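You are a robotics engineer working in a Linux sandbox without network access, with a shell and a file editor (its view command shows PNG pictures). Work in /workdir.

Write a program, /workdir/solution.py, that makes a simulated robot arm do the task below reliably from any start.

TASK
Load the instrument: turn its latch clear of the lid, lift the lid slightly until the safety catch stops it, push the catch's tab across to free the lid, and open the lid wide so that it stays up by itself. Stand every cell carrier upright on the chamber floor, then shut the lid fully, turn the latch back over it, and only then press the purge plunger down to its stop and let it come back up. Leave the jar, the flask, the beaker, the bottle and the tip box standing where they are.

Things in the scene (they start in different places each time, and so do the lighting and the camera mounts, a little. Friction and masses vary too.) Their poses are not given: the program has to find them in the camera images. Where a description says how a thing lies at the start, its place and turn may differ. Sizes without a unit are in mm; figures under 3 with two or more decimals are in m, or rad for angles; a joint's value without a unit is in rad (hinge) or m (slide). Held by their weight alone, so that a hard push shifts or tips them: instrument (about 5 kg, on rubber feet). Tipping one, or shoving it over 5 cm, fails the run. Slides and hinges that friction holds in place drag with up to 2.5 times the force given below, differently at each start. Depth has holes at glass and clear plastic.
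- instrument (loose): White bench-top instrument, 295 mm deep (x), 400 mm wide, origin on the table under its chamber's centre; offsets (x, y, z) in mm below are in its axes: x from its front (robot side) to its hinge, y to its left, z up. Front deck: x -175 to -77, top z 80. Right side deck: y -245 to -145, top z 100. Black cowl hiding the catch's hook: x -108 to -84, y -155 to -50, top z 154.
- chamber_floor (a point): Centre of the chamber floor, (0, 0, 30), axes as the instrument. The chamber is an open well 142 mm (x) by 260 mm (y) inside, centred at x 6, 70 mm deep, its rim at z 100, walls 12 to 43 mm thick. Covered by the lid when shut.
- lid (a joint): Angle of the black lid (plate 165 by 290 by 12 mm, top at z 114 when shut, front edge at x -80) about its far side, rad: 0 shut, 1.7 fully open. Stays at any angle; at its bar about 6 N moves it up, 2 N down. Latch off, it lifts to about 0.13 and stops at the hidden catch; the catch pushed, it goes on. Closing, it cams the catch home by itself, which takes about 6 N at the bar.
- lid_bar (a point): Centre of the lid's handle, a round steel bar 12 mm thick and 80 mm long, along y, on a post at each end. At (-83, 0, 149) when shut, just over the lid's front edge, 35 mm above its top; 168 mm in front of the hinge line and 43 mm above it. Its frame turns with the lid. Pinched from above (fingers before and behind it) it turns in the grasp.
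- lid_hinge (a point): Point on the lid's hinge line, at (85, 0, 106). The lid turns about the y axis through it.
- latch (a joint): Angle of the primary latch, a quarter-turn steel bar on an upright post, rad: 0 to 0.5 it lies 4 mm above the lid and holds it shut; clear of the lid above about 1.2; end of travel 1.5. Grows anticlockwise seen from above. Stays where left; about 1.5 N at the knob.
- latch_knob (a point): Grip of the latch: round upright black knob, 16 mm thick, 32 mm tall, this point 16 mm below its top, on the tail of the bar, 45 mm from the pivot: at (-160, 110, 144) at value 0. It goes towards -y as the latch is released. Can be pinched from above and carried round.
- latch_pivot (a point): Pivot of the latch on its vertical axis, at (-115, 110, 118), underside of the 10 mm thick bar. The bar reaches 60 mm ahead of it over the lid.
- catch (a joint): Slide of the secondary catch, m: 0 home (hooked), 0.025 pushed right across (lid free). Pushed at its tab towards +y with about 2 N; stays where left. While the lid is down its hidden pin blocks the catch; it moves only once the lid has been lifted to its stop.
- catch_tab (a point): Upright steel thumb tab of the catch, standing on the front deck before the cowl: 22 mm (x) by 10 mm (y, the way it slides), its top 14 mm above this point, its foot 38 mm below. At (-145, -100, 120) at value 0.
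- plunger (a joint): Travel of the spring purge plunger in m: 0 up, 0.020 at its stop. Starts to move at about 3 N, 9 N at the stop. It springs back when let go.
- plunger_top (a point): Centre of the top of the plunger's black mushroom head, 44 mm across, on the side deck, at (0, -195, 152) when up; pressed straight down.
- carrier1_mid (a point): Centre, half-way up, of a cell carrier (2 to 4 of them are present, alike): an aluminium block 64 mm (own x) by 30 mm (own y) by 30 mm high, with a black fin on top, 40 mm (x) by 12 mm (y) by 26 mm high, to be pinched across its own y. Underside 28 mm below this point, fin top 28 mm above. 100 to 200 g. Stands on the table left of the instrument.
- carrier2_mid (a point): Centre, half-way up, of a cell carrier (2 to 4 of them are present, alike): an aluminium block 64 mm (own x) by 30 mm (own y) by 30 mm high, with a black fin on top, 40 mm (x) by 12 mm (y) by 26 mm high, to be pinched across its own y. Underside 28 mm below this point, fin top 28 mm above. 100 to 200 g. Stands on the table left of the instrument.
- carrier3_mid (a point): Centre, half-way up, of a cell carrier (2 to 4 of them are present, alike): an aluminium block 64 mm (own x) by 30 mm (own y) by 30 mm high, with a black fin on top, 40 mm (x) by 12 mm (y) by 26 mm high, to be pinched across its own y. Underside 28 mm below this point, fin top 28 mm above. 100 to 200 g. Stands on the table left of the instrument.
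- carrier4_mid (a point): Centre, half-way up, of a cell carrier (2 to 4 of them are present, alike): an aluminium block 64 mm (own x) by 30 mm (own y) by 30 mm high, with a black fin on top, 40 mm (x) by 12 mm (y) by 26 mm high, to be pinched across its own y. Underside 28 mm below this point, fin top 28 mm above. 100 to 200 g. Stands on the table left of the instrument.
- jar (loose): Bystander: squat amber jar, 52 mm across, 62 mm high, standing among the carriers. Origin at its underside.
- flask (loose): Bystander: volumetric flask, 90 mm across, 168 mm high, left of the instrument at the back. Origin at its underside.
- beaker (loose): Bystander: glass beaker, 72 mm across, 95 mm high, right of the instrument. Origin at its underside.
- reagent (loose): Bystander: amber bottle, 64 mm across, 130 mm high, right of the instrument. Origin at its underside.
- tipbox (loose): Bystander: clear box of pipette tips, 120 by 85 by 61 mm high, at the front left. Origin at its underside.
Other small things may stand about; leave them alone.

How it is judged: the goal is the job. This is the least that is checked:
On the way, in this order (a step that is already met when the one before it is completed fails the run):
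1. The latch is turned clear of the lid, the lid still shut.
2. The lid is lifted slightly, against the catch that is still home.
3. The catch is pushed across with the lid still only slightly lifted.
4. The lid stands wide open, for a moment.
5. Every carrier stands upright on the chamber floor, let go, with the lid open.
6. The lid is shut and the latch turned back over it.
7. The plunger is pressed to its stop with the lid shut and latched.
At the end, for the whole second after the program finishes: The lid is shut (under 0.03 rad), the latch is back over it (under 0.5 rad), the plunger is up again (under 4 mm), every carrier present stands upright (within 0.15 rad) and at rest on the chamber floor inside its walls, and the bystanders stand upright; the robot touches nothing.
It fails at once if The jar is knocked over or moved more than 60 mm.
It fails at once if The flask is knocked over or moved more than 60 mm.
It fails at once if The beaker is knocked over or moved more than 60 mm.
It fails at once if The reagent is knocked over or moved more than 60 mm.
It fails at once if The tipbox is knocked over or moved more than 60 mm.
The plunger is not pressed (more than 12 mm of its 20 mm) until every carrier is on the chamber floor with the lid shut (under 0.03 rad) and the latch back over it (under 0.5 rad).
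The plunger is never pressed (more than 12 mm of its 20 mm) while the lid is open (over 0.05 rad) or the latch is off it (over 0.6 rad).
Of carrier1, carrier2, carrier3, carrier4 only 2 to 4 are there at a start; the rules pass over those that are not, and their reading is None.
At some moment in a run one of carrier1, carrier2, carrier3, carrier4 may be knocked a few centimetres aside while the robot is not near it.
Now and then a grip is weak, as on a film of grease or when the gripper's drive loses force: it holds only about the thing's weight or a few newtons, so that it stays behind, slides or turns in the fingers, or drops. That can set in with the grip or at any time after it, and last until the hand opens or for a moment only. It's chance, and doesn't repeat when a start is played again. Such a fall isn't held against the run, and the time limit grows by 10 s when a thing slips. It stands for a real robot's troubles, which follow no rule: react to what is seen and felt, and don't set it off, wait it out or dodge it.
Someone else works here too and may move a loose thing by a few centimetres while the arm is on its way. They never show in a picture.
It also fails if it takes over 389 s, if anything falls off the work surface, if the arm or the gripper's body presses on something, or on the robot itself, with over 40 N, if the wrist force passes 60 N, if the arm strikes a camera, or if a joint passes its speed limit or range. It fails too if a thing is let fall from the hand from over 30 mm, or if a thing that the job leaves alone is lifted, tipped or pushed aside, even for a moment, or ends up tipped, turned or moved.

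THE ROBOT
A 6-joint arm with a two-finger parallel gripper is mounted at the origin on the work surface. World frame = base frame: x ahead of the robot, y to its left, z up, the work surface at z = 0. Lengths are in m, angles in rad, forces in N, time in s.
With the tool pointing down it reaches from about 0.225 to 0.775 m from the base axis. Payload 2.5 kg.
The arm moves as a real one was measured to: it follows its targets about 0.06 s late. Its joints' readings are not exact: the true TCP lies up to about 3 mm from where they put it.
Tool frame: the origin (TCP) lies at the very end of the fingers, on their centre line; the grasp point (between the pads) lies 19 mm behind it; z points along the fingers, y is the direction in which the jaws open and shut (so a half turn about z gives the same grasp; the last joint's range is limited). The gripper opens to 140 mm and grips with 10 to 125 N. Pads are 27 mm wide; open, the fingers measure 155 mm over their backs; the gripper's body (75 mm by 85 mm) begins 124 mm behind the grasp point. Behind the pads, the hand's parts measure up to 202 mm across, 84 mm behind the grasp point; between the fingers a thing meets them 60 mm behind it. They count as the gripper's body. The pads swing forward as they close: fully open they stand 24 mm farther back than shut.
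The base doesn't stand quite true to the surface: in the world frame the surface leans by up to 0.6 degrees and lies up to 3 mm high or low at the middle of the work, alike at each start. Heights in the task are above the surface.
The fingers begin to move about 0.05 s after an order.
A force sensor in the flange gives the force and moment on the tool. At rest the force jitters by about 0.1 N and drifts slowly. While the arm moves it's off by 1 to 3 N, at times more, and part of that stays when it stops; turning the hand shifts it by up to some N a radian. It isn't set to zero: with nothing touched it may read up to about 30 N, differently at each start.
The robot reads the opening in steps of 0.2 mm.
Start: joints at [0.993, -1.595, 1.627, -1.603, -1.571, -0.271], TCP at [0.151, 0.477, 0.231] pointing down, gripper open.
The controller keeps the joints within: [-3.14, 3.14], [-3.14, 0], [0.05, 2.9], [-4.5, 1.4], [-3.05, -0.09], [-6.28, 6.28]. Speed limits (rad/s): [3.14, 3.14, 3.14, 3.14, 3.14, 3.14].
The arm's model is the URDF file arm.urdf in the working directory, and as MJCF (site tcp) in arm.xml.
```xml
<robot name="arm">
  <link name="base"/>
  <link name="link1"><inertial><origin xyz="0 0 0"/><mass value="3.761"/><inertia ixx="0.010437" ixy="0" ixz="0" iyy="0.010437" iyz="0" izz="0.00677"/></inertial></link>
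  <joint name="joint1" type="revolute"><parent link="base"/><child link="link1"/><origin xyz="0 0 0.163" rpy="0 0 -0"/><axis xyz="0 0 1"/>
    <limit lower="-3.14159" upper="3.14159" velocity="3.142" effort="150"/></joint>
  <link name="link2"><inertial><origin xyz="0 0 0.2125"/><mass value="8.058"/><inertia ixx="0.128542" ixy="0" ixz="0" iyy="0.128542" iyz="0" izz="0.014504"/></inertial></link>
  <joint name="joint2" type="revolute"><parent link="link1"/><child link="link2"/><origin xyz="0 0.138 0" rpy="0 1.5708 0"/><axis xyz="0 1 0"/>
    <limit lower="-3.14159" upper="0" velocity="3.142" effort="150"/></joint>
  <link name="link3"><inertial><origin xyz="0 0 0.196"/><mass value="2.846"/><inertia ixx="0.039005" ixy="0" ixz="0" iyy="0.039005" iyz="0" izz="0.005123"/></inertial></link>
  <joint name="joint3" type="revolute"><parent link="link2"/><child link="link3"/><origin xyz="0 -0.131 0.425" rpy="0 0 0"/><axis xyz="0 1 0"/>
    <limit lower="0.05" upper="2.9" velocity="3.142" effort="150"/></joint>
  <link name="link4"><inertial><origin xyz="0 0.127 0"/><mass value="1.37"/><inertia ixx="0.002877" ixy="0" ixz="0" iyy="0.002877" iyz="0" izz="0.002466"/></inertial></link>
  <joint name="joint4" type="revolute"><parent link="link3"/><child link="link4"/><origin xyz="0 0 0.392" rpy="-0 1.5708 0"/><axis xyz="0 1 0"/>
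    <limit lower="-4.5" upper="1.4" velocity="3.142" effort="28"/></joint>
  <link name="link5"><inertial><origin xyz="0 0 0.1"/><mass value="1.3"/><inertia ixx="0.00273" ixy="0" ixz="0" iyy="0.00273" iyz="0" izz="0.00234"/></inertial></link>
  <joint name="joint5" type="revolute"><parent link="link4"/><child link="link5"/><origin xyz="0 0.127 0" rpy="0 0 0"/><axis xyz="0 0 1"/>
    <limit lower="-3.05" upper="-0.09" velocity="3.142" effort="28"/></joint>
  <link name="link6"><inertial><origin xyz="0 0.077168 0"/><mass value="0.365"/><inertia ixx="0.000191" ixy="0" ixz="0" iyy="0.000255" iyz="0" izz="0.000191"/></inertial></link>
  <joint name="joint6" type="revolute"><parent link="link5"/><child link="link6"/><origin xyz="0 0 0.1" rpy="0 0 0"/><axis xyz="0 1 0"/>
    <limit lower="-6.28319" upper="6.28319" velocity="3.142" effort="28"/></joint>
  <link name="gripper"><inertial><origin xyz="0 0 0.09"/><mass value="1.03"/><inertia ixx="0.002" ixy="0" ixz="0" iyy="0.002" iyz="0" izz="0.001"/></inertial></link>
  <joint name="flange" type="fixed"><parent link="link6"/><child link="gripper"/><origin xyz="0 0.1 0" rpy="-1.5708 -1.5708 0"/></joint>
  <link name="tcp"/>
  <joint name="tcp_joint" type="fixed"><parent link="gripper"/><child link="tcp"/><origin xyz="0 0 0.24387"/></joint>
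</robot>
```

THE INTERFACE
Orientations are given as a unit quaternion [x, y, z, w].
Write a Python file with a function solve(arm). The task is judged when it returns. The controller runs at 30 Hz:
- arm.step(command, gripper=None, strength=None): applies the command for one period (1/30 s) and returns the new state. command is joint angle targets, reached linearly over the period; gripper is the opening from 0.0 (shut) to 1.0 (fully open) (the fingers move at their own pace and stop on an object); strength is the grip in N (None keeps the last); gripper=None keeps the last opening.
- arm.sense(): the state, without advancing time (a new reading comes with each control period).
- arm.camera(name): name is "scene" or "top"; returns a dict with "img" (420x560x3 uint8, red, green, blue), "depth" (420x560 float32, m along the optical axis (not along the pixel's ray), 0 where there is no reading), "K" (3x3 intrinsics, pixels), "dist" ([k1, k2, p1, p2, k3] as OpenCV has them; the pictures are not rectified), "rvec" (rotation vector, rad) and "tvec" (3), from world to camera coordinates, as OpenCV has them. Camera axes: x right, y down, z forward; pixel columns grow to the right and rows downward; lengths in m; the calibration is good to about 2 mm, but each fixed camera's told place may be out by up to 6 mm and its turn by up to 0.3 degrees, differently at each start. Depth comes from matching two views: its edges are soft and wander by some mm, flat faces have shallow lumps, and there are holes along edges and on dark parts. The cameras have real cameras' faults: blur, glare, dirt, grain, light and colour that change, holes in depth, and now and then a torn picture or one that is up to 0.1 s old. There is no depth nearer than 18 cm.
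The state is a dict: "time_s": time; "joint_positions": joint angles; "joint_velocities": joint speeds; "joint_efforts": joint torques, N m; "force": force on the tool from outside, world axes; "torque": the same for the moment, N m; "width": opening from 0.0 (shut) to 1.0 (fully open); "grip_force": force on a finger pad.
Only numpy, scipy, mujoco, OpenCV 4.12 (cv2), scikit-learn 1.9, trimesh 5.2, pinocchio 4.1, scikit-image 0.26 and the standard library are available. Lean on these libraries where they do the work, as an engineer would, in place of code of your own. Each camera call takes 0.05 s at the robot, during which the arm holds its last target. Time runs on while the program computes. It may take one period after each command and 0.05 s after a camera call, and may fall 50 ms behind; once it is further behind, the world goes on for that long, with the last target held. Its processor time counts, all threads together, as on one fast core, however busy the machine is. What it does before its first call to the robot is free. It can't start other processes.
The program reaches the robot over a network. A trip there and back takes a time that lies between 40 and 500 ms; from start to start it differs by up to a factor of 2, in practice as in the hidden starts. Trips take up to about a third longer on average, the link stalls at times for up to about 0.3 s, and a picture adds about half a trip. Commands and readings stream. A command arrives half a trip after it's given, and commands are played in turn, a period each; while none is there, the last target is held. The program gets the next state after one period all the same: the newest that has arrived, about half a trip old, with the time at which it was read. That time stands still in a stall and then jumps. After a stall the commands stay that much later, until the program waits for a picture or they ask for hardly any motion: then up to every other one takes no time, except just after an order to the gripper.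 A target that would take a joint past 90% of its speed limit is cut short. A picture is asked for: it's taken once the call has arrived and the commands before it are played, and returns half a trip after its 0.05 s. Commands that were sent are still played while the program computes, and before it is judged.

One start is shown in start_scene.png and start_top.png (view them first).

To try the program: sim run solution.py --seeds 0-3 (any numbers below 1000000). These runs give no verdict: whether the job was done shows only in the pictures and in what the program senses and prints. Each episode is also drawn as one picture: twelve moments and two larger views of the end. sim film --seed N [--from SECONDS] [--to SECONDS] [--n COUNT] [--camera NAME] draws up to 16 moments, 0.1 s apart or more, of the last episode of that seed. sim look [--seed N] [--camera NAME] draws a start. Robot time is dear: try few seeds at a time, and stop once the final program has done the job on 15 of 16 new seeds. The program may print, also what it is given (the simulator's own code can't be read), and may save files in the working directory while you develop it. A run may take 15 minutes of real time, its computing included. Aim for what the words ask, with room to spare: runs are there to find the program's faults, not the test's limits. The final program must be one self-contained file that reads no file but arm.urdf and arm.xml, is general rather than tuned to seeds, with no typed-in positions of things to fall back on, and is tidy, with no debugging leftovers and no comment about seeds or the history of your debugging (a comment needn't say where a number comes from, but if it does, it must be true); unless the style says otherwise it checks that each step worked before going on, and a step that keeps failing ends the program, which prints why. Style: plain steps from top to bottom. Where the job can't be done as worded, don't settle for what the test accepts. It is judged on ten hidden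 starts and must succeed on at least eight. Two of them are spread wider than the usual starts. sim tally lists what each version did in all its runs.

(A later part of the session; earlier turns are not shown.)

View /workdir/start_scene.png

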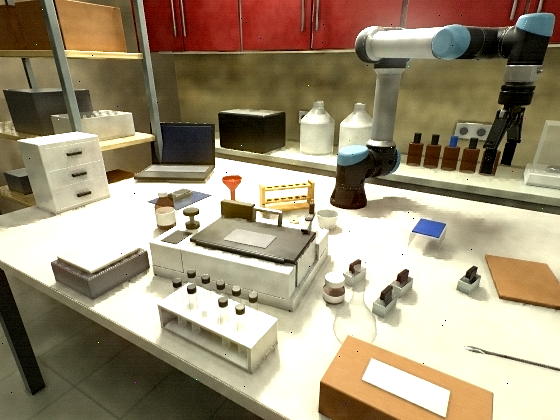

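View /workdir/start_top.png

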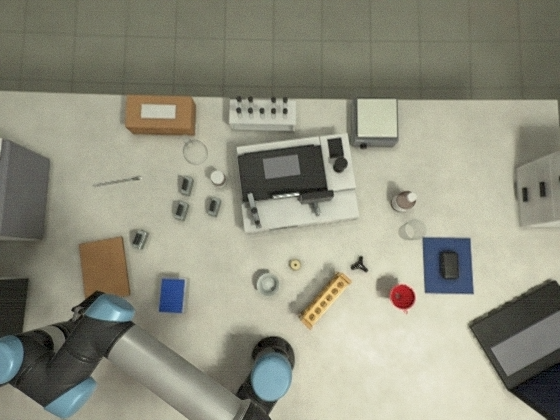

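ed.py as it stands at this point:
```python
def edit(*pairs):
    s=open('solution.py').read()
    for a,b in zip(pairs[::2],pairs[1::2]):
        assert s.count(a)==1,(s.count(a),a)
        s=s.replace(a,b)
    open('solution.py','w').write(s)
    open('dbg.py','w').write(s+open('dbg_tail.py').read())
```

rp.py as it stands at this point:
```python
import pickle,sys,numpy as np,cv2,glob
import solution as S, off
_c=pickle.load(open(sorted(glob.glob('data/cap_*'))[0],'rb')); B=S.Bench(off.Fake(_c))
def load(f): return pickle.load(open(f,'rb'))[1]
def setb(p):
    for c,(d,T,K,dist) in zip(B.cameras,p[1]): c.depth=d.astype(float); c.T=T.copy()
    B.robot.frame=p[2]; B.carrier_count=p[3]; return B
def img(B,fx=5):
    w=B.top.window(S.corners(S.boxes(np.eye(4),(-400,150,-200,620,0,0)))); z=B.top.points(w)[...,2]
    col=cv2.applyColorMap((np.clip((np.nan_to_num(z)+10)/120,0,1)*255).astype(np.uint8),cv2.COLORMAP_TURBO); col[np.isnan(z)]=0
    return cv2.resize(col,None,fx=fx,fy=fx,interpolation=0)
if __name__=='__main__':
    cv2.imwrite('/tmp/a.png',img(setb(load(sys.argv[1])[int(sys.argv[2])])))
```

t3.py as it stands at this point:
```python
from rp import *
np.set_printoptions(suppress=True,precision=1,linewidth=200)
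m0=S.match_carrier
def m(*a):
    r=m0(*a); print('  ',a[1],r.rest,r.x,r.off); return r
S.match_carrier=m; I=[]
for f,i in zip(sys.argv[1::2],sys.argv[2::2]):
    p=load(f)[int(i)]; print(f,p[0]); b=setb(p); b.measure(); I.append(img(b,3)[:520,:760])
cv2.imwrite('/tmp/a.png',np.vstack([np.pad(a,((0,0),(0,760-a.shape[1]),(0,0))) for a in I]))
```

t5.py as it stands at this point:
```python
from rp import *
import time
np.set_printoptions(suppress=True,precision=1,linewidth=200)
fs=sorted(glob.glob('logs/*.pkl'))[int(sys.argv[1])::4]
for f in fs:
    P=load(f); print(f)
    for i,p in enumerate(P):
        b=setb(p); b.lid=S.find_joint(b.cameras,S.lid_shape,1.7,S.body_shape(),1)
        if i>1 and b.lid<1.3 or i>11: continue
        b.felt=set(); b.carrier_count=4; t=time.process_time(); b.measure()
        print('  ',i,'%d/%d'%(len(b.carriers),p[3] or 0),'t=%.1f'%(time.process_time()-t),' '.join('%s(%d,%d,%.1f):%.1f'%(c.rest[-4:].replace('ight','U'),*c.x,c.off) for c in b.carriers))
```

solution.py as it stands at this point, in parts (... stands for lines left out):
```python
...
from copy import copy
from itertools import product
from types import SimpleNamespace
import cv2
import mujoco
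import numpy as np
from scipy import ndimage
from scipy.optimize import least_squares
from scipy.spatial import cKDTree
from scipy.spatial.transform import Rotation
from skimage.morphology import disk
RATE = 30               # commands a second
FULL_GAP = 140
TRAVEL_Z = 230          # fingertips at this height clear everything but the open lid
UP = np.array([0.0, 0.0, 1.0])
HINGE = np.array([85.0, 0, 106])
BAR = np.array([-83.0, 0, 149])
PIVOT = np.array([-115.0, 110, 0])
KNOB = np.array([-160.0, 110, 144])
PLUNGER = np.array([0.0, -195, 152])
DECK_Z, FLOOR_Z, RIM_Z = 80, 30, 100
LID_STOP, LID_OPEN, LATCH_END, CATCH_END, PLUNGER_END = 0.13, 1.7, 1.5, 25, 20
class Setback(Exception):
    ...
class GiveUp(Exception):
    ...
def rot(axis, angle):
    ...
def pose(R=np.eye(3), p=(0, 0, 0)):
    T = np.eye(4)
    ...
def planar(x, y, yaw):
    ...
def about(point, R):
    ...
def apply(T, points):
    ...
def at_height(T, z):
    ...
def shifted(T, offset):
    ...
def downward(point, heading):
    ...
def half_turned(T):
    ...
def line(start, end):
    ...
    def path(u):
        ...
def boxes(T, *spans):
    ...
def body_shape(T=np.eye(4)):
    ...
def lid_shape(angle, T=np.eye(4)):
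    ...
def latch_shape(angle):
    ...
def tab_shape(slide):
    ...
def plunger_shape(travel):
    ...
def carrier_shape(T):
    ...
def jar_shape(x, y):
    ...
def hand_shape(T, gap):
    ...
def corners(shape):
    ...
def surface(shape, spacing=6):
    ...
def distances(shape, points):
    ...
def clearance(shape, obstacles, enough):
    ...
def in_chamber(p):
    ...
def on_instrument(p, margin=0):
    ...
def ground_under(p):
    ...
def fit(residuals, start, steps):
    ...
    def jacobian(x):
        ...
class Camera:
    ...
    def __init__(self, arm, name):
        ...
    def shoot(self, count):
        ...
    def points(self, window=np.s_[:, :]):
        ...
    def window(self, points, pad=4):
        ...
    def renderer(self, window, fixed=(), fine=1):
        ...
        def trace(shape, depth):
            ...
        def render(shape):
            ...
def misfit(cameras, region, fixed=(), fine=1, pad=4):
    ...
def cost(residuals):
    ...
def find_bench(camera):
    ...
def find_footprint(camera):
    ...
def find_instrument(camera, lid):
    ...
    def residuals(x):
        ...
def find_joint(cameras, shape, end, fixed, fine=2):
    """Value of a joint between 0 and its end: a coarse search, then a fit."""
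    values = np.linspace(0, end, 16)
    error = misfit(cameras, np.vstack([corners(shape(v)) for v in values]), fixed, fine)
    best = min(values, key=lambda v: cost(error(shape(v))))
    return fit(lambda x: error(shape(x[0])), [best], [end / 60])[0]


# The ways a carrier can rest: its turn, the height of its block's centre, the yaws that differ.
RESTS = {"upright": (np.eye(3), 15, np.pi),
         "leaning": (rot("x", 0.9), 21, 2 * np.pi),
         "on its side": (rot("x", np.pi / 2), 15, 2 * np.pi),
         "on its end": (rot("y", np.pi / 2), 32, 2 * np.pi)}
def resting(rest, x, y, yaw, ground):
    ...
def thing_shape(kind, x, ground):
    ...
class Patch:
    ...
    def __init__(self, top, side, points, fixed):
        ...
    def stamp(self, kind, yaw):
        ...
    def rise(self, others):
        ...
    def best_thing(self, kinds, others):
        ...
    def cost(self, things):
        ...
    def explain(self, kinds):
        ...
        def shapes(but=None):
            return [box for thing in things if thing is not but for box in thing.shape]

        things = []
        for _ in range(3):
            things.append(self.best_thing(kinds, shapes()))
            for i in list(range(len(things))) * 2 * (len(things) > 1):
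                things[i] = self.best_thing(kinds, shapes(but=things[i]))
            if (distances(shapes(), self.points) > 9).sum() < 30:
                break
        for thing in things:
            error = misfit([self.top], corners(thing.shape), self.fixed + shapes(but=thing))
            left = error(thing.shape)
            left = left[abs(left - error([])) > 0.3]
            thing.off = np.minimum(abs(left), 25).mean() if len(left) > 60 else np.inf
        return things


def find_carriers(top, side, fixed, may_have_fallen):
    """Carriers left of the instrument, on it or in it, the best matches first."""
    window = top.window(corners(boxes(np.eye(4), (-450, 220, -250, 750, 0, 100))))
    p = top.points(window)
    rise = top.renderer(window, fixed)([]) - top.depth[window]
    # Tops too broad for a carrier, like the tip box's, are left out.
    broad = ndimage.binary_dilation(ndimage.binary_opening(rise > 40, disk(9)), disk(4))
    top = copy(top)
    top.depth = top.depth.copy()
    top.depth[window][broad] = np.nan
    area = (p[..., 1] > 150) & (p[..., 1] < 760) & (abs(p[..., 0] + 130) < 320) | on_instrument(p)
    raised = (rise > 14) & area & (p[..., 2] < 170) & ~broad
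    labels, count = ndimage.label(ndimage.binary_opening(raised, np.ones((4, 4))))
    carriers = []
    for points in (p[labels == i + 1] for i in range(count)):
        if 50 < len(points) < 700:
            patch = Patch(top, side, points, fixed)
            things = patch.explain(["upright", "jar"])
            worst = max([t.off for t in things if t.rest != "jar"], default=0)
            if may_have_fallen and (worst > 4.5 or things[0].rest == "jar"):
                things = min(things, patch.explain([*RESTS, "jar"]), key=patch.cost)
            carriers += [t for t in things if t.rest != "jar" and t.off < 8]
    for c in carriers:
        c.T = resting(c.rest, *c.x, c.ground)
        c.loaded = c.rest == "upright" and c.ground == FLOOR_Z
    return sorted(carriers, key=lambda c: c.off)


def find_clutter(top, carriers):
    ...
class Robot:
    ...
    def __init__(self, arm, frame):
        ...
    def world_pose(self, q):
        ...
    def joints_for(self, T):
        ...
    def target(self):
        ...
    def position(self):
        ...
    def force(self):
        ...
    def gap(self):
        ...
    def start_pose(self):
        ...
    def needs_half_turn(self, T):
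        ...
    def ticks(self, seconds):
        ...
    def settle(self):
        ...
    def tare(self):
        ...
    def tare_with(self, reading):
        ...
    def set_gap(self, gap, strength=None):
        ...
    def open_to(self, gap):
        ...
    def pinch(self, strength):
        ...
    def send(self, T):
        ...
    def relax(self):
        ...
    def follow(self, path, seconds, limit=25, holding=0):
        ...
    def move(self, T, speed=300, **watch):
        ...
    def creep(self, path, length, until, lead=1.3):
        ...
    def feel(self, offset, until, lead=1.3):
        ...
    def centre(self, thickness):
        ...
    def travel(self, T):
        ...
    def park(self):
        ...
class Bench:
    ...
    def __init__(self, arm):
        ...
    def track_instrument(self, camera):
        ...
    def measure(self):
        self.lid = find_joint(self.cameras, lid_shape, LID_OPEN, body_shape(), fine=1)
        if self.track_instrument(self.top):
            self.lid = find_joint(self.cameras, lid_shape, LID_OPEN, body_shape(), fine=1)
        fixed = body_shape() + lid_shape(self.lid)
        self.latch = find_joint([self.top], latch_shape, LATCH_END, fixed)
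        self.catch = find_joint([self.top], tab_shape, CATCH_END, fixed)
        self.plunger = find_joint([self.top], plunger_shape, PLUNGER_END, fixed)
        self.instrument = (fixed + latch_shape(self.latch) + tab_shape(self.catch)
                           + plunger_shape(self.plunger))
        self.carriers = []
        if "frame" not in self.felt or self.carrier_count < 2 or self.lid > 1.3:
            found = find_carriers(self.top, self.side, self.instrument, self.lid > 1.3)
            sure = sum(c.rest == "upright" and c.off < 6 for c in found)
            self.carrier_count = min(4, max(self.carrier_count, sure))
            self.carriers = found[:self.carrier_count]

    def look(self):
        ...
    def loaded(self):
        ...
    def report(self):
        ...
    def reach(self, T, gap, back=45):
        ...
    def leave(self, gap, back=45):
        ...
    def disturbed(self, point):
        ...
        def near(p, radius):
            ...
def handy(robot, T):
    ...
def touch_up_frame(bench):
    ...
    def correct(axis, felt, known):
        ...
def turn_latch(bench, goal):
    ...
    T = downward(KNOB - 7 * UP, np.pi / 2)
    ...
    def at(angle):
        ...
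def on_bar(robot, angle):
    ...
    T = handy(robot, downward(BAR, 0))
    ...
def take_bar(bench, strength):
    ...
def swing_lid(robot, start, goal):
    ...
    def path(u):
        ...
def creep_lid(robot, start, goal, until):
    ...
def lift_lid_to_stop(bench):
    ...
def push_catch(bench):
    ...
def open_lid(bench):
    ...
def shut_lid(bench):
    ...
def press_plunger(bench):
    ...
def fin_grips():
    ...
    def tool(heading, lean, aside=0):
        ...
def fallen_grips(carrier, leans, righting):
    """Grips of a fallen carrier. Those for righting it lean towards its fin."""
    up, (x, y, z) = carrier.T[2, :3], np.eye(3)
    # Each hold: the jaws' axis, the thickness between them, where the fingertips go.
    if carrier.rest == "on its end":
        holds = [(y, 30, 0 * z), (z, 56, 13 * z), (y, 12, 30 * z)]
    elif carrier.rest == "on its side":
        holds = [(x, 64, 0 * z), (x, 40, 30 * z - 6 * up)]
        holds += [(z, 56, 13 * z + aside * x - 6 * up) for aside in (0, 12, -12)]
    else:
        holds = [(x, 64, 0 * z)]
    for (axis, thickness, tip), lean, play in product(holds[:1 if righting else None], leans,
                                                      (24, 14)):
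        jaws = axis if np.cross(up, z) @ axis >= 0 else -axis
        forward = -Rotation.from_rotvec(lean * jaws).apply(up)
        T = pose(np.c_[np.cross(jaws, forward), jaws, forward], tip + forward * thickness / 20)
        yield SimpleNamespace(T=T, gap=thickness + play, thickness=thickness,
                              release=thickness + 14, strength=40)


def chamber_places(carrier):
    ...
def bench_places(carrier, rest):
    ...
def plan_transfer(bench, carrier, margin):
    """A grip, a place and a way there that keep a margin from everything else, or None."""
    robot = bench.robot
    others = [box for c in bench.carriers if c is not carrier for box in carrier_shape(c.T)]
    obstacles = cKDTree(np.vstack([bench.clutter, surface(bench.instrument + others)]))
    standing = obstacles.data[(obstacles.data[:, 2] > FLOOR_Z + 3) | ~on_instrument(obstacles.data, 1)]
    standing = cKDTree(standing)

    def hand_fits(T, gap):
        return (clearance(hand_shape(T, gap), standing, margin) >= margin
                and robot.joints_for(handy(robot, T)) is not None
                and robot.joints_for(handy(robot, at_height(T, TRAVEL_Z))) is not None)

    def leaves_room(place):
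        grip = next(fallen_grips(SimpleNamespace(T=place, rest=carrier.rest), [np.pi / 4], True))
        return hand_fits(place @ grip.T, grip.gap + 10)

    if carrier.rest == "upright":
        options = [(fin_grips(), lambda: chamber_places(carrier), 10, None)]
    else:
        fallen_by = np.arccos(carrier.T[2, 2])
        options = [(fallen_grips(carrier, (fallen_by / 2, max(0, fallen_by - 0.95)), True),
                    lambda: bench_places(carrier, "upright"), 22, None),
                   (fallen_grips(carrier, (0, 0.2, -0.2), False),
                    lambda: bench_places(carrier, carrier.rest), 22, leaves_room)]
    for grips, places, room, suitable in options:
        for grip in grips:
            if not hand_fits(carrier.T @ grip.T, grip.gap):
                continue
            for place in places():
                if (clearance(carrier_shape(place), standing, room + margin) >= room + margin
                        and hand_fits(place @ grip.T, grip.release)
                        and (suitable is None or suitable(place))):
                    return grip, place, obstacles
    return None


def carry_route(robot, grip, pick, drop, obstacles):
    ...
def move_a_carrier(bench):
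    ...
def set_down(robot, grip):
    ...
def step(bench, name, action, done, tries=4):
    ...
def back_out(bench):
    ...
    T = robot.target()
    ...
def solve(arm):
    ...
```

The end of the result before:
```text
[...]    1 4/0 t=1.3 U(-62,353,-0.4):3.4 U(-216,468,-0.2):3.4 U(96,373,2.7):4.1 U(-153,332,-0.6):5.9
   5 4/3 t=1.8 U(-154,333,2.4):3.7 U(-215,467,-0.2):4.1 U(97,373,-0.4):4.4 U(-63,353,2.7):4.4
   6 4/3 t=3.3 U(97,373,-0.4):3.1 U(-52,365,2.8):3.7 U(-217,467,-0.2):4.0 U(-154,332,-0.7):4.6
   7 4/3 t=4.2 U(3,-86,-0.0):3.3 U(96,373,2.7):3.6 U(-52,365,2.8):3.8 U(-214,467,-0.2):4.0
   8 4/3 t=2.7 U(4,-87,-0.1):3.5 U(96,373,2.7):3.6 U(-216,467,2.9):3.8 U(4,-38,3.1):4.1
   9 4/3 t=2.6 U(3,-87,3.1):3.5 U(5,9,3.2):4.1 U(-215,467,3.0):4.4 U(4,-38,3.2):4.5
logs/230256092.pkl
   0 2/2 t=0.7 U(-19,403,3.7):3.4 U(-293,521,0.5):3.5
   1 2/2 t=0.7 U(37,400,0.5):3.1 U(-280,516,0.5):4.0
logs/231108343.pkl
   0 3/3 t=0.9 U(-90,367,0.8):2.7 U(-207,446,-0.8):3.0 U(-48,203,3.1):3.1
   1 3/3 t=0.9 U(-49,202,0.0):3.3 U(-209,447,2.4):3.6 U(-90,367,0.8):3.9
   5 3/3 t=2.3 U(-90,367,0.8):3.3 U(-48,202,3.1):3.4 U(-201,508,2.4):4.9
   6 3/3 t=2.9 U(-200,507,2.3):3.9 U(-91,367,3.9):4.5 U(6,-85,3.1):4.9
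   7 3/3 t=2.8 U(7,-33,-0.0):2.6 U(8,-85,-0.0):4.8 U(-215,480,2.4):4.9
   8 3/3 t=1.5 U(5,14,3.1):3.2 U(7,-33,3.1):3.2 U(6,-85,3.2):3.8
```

```bash
cd /workdir; python - <<'E'
from ed import edit
s=open('solution.py').read()
a=s.index('    carriers = []\n    for points in'); b=s.index('    for c in carriers:\n        c.T = resting')
edit(s[a:b],'''    patches = [Patch(top, side, points, fixed)
               for points in (p[labels == i + 1] for i in range(count)) if 50 < len(points) < 600]
    found = [patch.explain(["upright", "jar"]) for patch in patches]
    if sum(t.rest == "upright" and t.off < 4.5 for things in found for t in things) < expected:
        for i, patch in enumerate(patches):
            if any(t.rest == "jar" or t.off >= 4.5 for t in found[i]):
                found[i] = min(found[i], patch.explain([*RESTS, "jar"]), key=patch.cost)
    carriers = [t for things in found for t in things if t.rest != "jar" and t.off < 7.5]
''',
'''def find_carriers(top, side, fixed, may_have_fallen):
    """Carriers left of the instrument, on it or in it, the best matches first."""
    window = top.window(corners(boxes(np.eye(4), (-450, 220, -250, 750, 0, 100))))
''','''def find_carriers(top, side, fixed, expected):
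    """Carriers left of the instrument, on it or in it, the best matches first.

    Fallen ones are looked for when fewer than expected are clearly seen to stand.
    """
    window = top.window(corners(boxes(np.eye(4), (-520, 320, -250, 800, 0, 100))))
''',
'self.instrument, self.lid > 1.3)','self.instrument,\n                                  self.carrier_count if self.lid > 1.3 else 0)',
'''            left = error(thing.shape)
''','''            x = fit(lambda x: error(thing_shape(thing.rest, x, self.ground)), thing.x, (2, 2, 0.1))
            left = error(thing_shape(thing.rest, x, self.ground))
''',
'''         "on its end": (rot("y", np.pi / 2), 32, 2 * np.pi)}''','''         "on its end": (rot("y", np.pi / 2), 32, 2 * np.pi),
         "upside down": (rot("x", np.pi), 41, np.pi)}''',
'''        fallen_by = np.arccos(carrier.T[2, 2])
''','''        fallen_by = np.arccos(max(carrier.T[2, 2], 0))
        next_rest = "on its side" if carrier.rest == "upside down" else "upright"
''',
'''lambda: bench_places(carrier, "upright")''','''lambda: bench_places(carrier, next_rest)''',
'np.cross(up, z) @ axis >= 0','np.cross(up, z) @ axis > -0.5')
E
cat > t3.py <<'E'
from rp import *
import time
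np.set_printoptions(suppress=True,precision=1,linewidth=200)
m0=S.Patch.explain
def m(s,k):
    t=time.process_time(); r=m0(s,k); print('  ',len(k),len(s.points),s.centre,[(x.rest,round(float(x.off),1)) for x in r],'%.2f'%(time.process_time()-t)); return r
S.Patch.explain=m; I=[]
for f,i in zip(sys.argv[1::2],sys.argv[2::2]):
    p=load(f)[int(i)]; print(f,p[0]); b=setb(p); b.measure()
E
export OMP_NUM_THREADS=1 OPENBLAS_NUM_THREADS=1; python t3.py logs/231127137.pkl 5 logs/231041165.pkl 5 logs/231117367.pkl 10 logs/230502755.pkl 5;  sed -i 's/b.carrier_count=4;/b.carrier_count=P[-1][3] or 4;/' t5.py; for i in 0 1 2 3; do python t5.py $i > /tmp/s$i 2>&1 & done; wait; cat /tmp/s[0-3] | sed 's/([^)]*)//g' | tr '\n' '|'
```

```text
logs/231127137.pkl 86.55
   2 105 [183.2 231.5  49.5] [('jar', 12.0), ('jar', 11.5)] 1.10
   2 169 [-163.3  522.6   35.7] [('upright', 3.0)] 0.19
   2 128 [-178.5  445.8   34.5] [('upright', 3.3)] 0.20
   2 178 [-197.   332.8   53.3] [('jar', 3.8)] 0.19
   2 116 [-191.8  253.1   35. ] [('upright', 3.6)] 0.19
   2 129 [-257.9  385.7   34.3] [('upright', 3.3)] 0.18
logs/231041165.pkl 85.2583
   2 280 [-97.1 297.5  36.4] [('upright', 4.4), ('upright', 3.5)] 1.22
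   2 141 [-177.5  307.7   54.7] [('jar', 3.7)] 0.17
logs/231117367.pkl 190.525
   2 126 [  6.1 -84.3  67. ] [('upright', 2.6)] 0.15
   2 154 [-130.4  397.5   54. ] [('jar', 4.2)] 0.21
   2 217 [-262.1  403.1   43.9] [('upright', 6.3), ('upright', 5.7)] 1.27
   6 154 [-130.4  397.5   54. ] [('jar', 3.8)] 0.81
   6 217 [-262.1  403.1   43.9] [('upside down', 3.6)] 0.81
logs/230502755.pkl 87.125
   2 138 [ 98.4 370.9  34.7] [('upright', 2.6)] 0.19
   2 116 [-63.9 350.1  35.9] [('upright', 2.9)] 0.20
   2 156 [-84.7 478.6  56.8] [('jar', 3.2)] 0.19
   2 108 [-156.8  329.9   35.5] [('upright', 3.6)] 0.20
   2 117 [-218.5  463.8   39.8] [('upright', 2.7)] 0.18
   2 51 [-349.1  165.8   26.3] [('upright', 11.3)] 0.22
logs/228152474.pkl|   0 3/0 t=1.3 U:3.4 U:3.5 U:3.6|   1 3/0 t=1.1 U:2.7 U:3.6 U:4.1|logs/229231577.pkl|   0 4/0 t=1.2 U:2.7 U:2.9 U:3.7 U:3.7|   1 4/0 t=1.4 U:2.7 U:3.1 U:3.4 U:3.9|   5 4/4 t=1.2 U:2.4 U:2.8 U:3.7 U:4.3|   6 4/4 t=1.2 U:2.7 U:2.7 U:3.8 U:3.9|   7 4/4 t=1.1 U:2.5 U:3.1 U:4.0 U:4.3|   8 4/4 t=2.7 U:3.1 U:3.2 U:3.6 U:4.8|   9 4/4 t=1.0 U:2.9 U:3.2 U:3.3 U:3.3|logs/230502755.pkl|   0 4/4 t=1.4 U:2.3 U:2.7 U:2.9 U:3.8|   1 4/4 t=1.4 U:2.5 U:3.3 U:3.4 U:3.8|   5 4/4 t=1.4 U:2.6 U:2.7 U:2.9 U:3.6|   6 4/4 t=1.5 U:2.9 U:3.2 U:3.2 U:3.6|   7 4/4 t=1.5 U:2.6 U:3.0 U:3.5 U:3.5|   8 4/4 t=1.4 U:2.4 U:3.2 U:3.4 U:4.0|   9 4/4 t=3.6 U:3.6 U:3.7 U:3.7 U:5.0|   10 4/4 t=3.5 U:3.1 U:3.3 U:3.9 U:4.5|logs/231117367.pkl|   0 2/2 t=0.8 U:2.2 U:3.0|   1 2/2 t=0.9 U:2.4 U:3.0|   5 2/2 t=0.9 U:2.8 U:2.9|   6 2/2 t=3.4 side:2.5 U:3.1|   7 2/2 t=3.1 side:3.0  end:3.3|   8 2/2 t=2.5 U:3.2  end:4.1|   9 2/2 t=2.3 U:2.7  end:3.5|   10 2/2 t=3.6 U:2.6 down:3.6|   11 2/2 t=3.2 U:2.5 down:4.2|logs/228411094.pkl|   0 4/0 t=1.2 U:2.6 U:2.7 U:2.8 U:3.4|   1 4/0 t=1.2 U:2.8 U:3.0 U:3.1 U:3.4|   5 4/4 t=1.3 U:2.5 U:2.7 U:2.8 U:3.4|   6 4/4 t=1.2 U:3.0 U:3.8 U:3.9 U:3.9|   7 4/4 t=2.2 U:3.0 U:3.2 U:3.6 U:3.9|   8 4/4 t=1.1 U:2.9 U:3.9 U:4.3 U:4.4|   9 4/4 t=1.1 U:2.8 U:3.7 U:3.8 U:4.1|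   10 4/4 t=1.1 U:3.4 U:3.8 U:3.8 U:4.0|   11 4/4 t=1.1 U:2.7 U:3.5 U:3.6 U:4.1|logs/229253666.pkl|   0 4/0 t=2.3 U:3.0 U:3.2 U:3.6 U:4.5|   1 4/0 t=2.2 U:3.0 U:3.5 U:3.6 U:4.1|   5 4/4 t=1.4 U:3.0 U:3.4 U:3.5 U:4.1|   6 4/4 t=1.5 U:3.1 U:3.5 U:3.5 U:3.6|   7 4/4 t=1.4 U:2.9 U:2.9 U:3.8 U:4.0|   8 4/4 t=1.1 U:2.6 U:2.8 U:3.3 U:3.4|   9 4/4 t=1.3 U:2.3 U:2.9 U:3.9 U:4.0|logs/230724117.pkl|   0 2/2 t=0.9 U:2.5 U:2.7|   1 2/2 t=0.8 U:3.1 U:3.6|   5 2/2 t=0.9 U:3.2 U:3.2|   6 2/2 t=2.5 side:2.4 U:2.5|   7 2/2 t=2.4 U:2.5 side:3.6|   8 2/2 t=2.4 side:2.9 U:3.5|   9 2/2 t=2.3 side:2.5 U:3.2|   10 2/2 t=0.8 U:3.3 U:4.1|   11 2/2 t=0.8 U:3.3 U:4.1|logs/231127137.pkl|   0 4/4 t=2.4 U:2.6 U:2.7 U:2.9 U:3.4|   1 4/4 t=1.4 U:3.1 U:3.4 U:3.4 U:3.5|   5 4/4 t=2.3 U:3.0 U:3.3 U:3.3 U:3.6|   6 4/4 t=2.3 U:2.4 U:2.9 U:2.9 U:4.3|   7 4/4 t=1.4 U:3.0 U:3.1 U:3.6 U:4.1|   8 4/4 t=2.3 U:3.1 U:3.3 U:3.7 U:3.9|   9 4/4 t=3.5 U:3.2 U:3.4 U:3.6 U:3.6|logs/229197365.pkl|   0 3/0 t=1.3 U:3.4 U:3.5 U:3.6|   1 3/0 t=1.0 U:3.6 U:3.7 U:3.8|   5 3/3 t=1.0 U:2.7 U:3.2 U:3.8|   6 3/3 t=1.0 U:2.5 U:3.4 U:4.2|   7 3/3 t=0.9 U:2.7 U:3.3 U:3.3|   8 3/3 t=0.9 U:3.0 U:3.2 U:3.6|logs/230113243.pkl|   0 2/2 t=0.8 U:2.2 U:2.9|logs/231041165.pkl|   0 2/2 t=0.8 U:2.2 U:2.9|   1 2/2 t=0.8 U:2.4 U:3.4|   5 2/2 t=1.6 U:3.5 U:4.4|   6 2/2 t=0.8 U:3.6 U:4.0|   7 2/2 t=0.7 U:2.6 U:3.8|logs/229222191.pkl|   0 4/0 t=1.4 U:2.3 U:2.7 U:2.9 U:3.8|   1 4/0 t=1.4 U:2.7 U:3.2 U:3.2 U:4.3|   5 4/3 t=1.2 U:2.5 U:3.1 U:3.1 U:3.4|   6 4/3 t=1.4 U:2.5 U:3.3 U:3.4 U:3.5|   7 4/3 t=2.3 U:2.8 U:2.9 U:3.3 U:3.4|   8 4/3 t=1.4 U:2.4 U:3.4 U:3.5 U:4.1|   9 4/3 t=1.3 U:3.5 U:4.0 U:4.1 U:4.5|logs/230256092.pkl|   0 2/2 t=0.8 U:2.2 U:3.0|   1 2/2 t=0.8 U:2.7 U:2.9|logs/231108343.pkl|   0 3/3 t=1.0 U:2.6 U:2.6 U:2.7|   1 3/3 t=1.0 U:2.8 U:3.0 U:3.8|   5 3/3 t=1.0 U:2.9 U:3.1 U:3.4|   6 3/3 t=2.5 U:2.7 U:4.5 U:4.9|   7 3/3 t=2.4 U:2.6 U:4.2 U:4.8|   8 3/3 t=0.9 U:3.2 U:3.2 U:3.8|
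```

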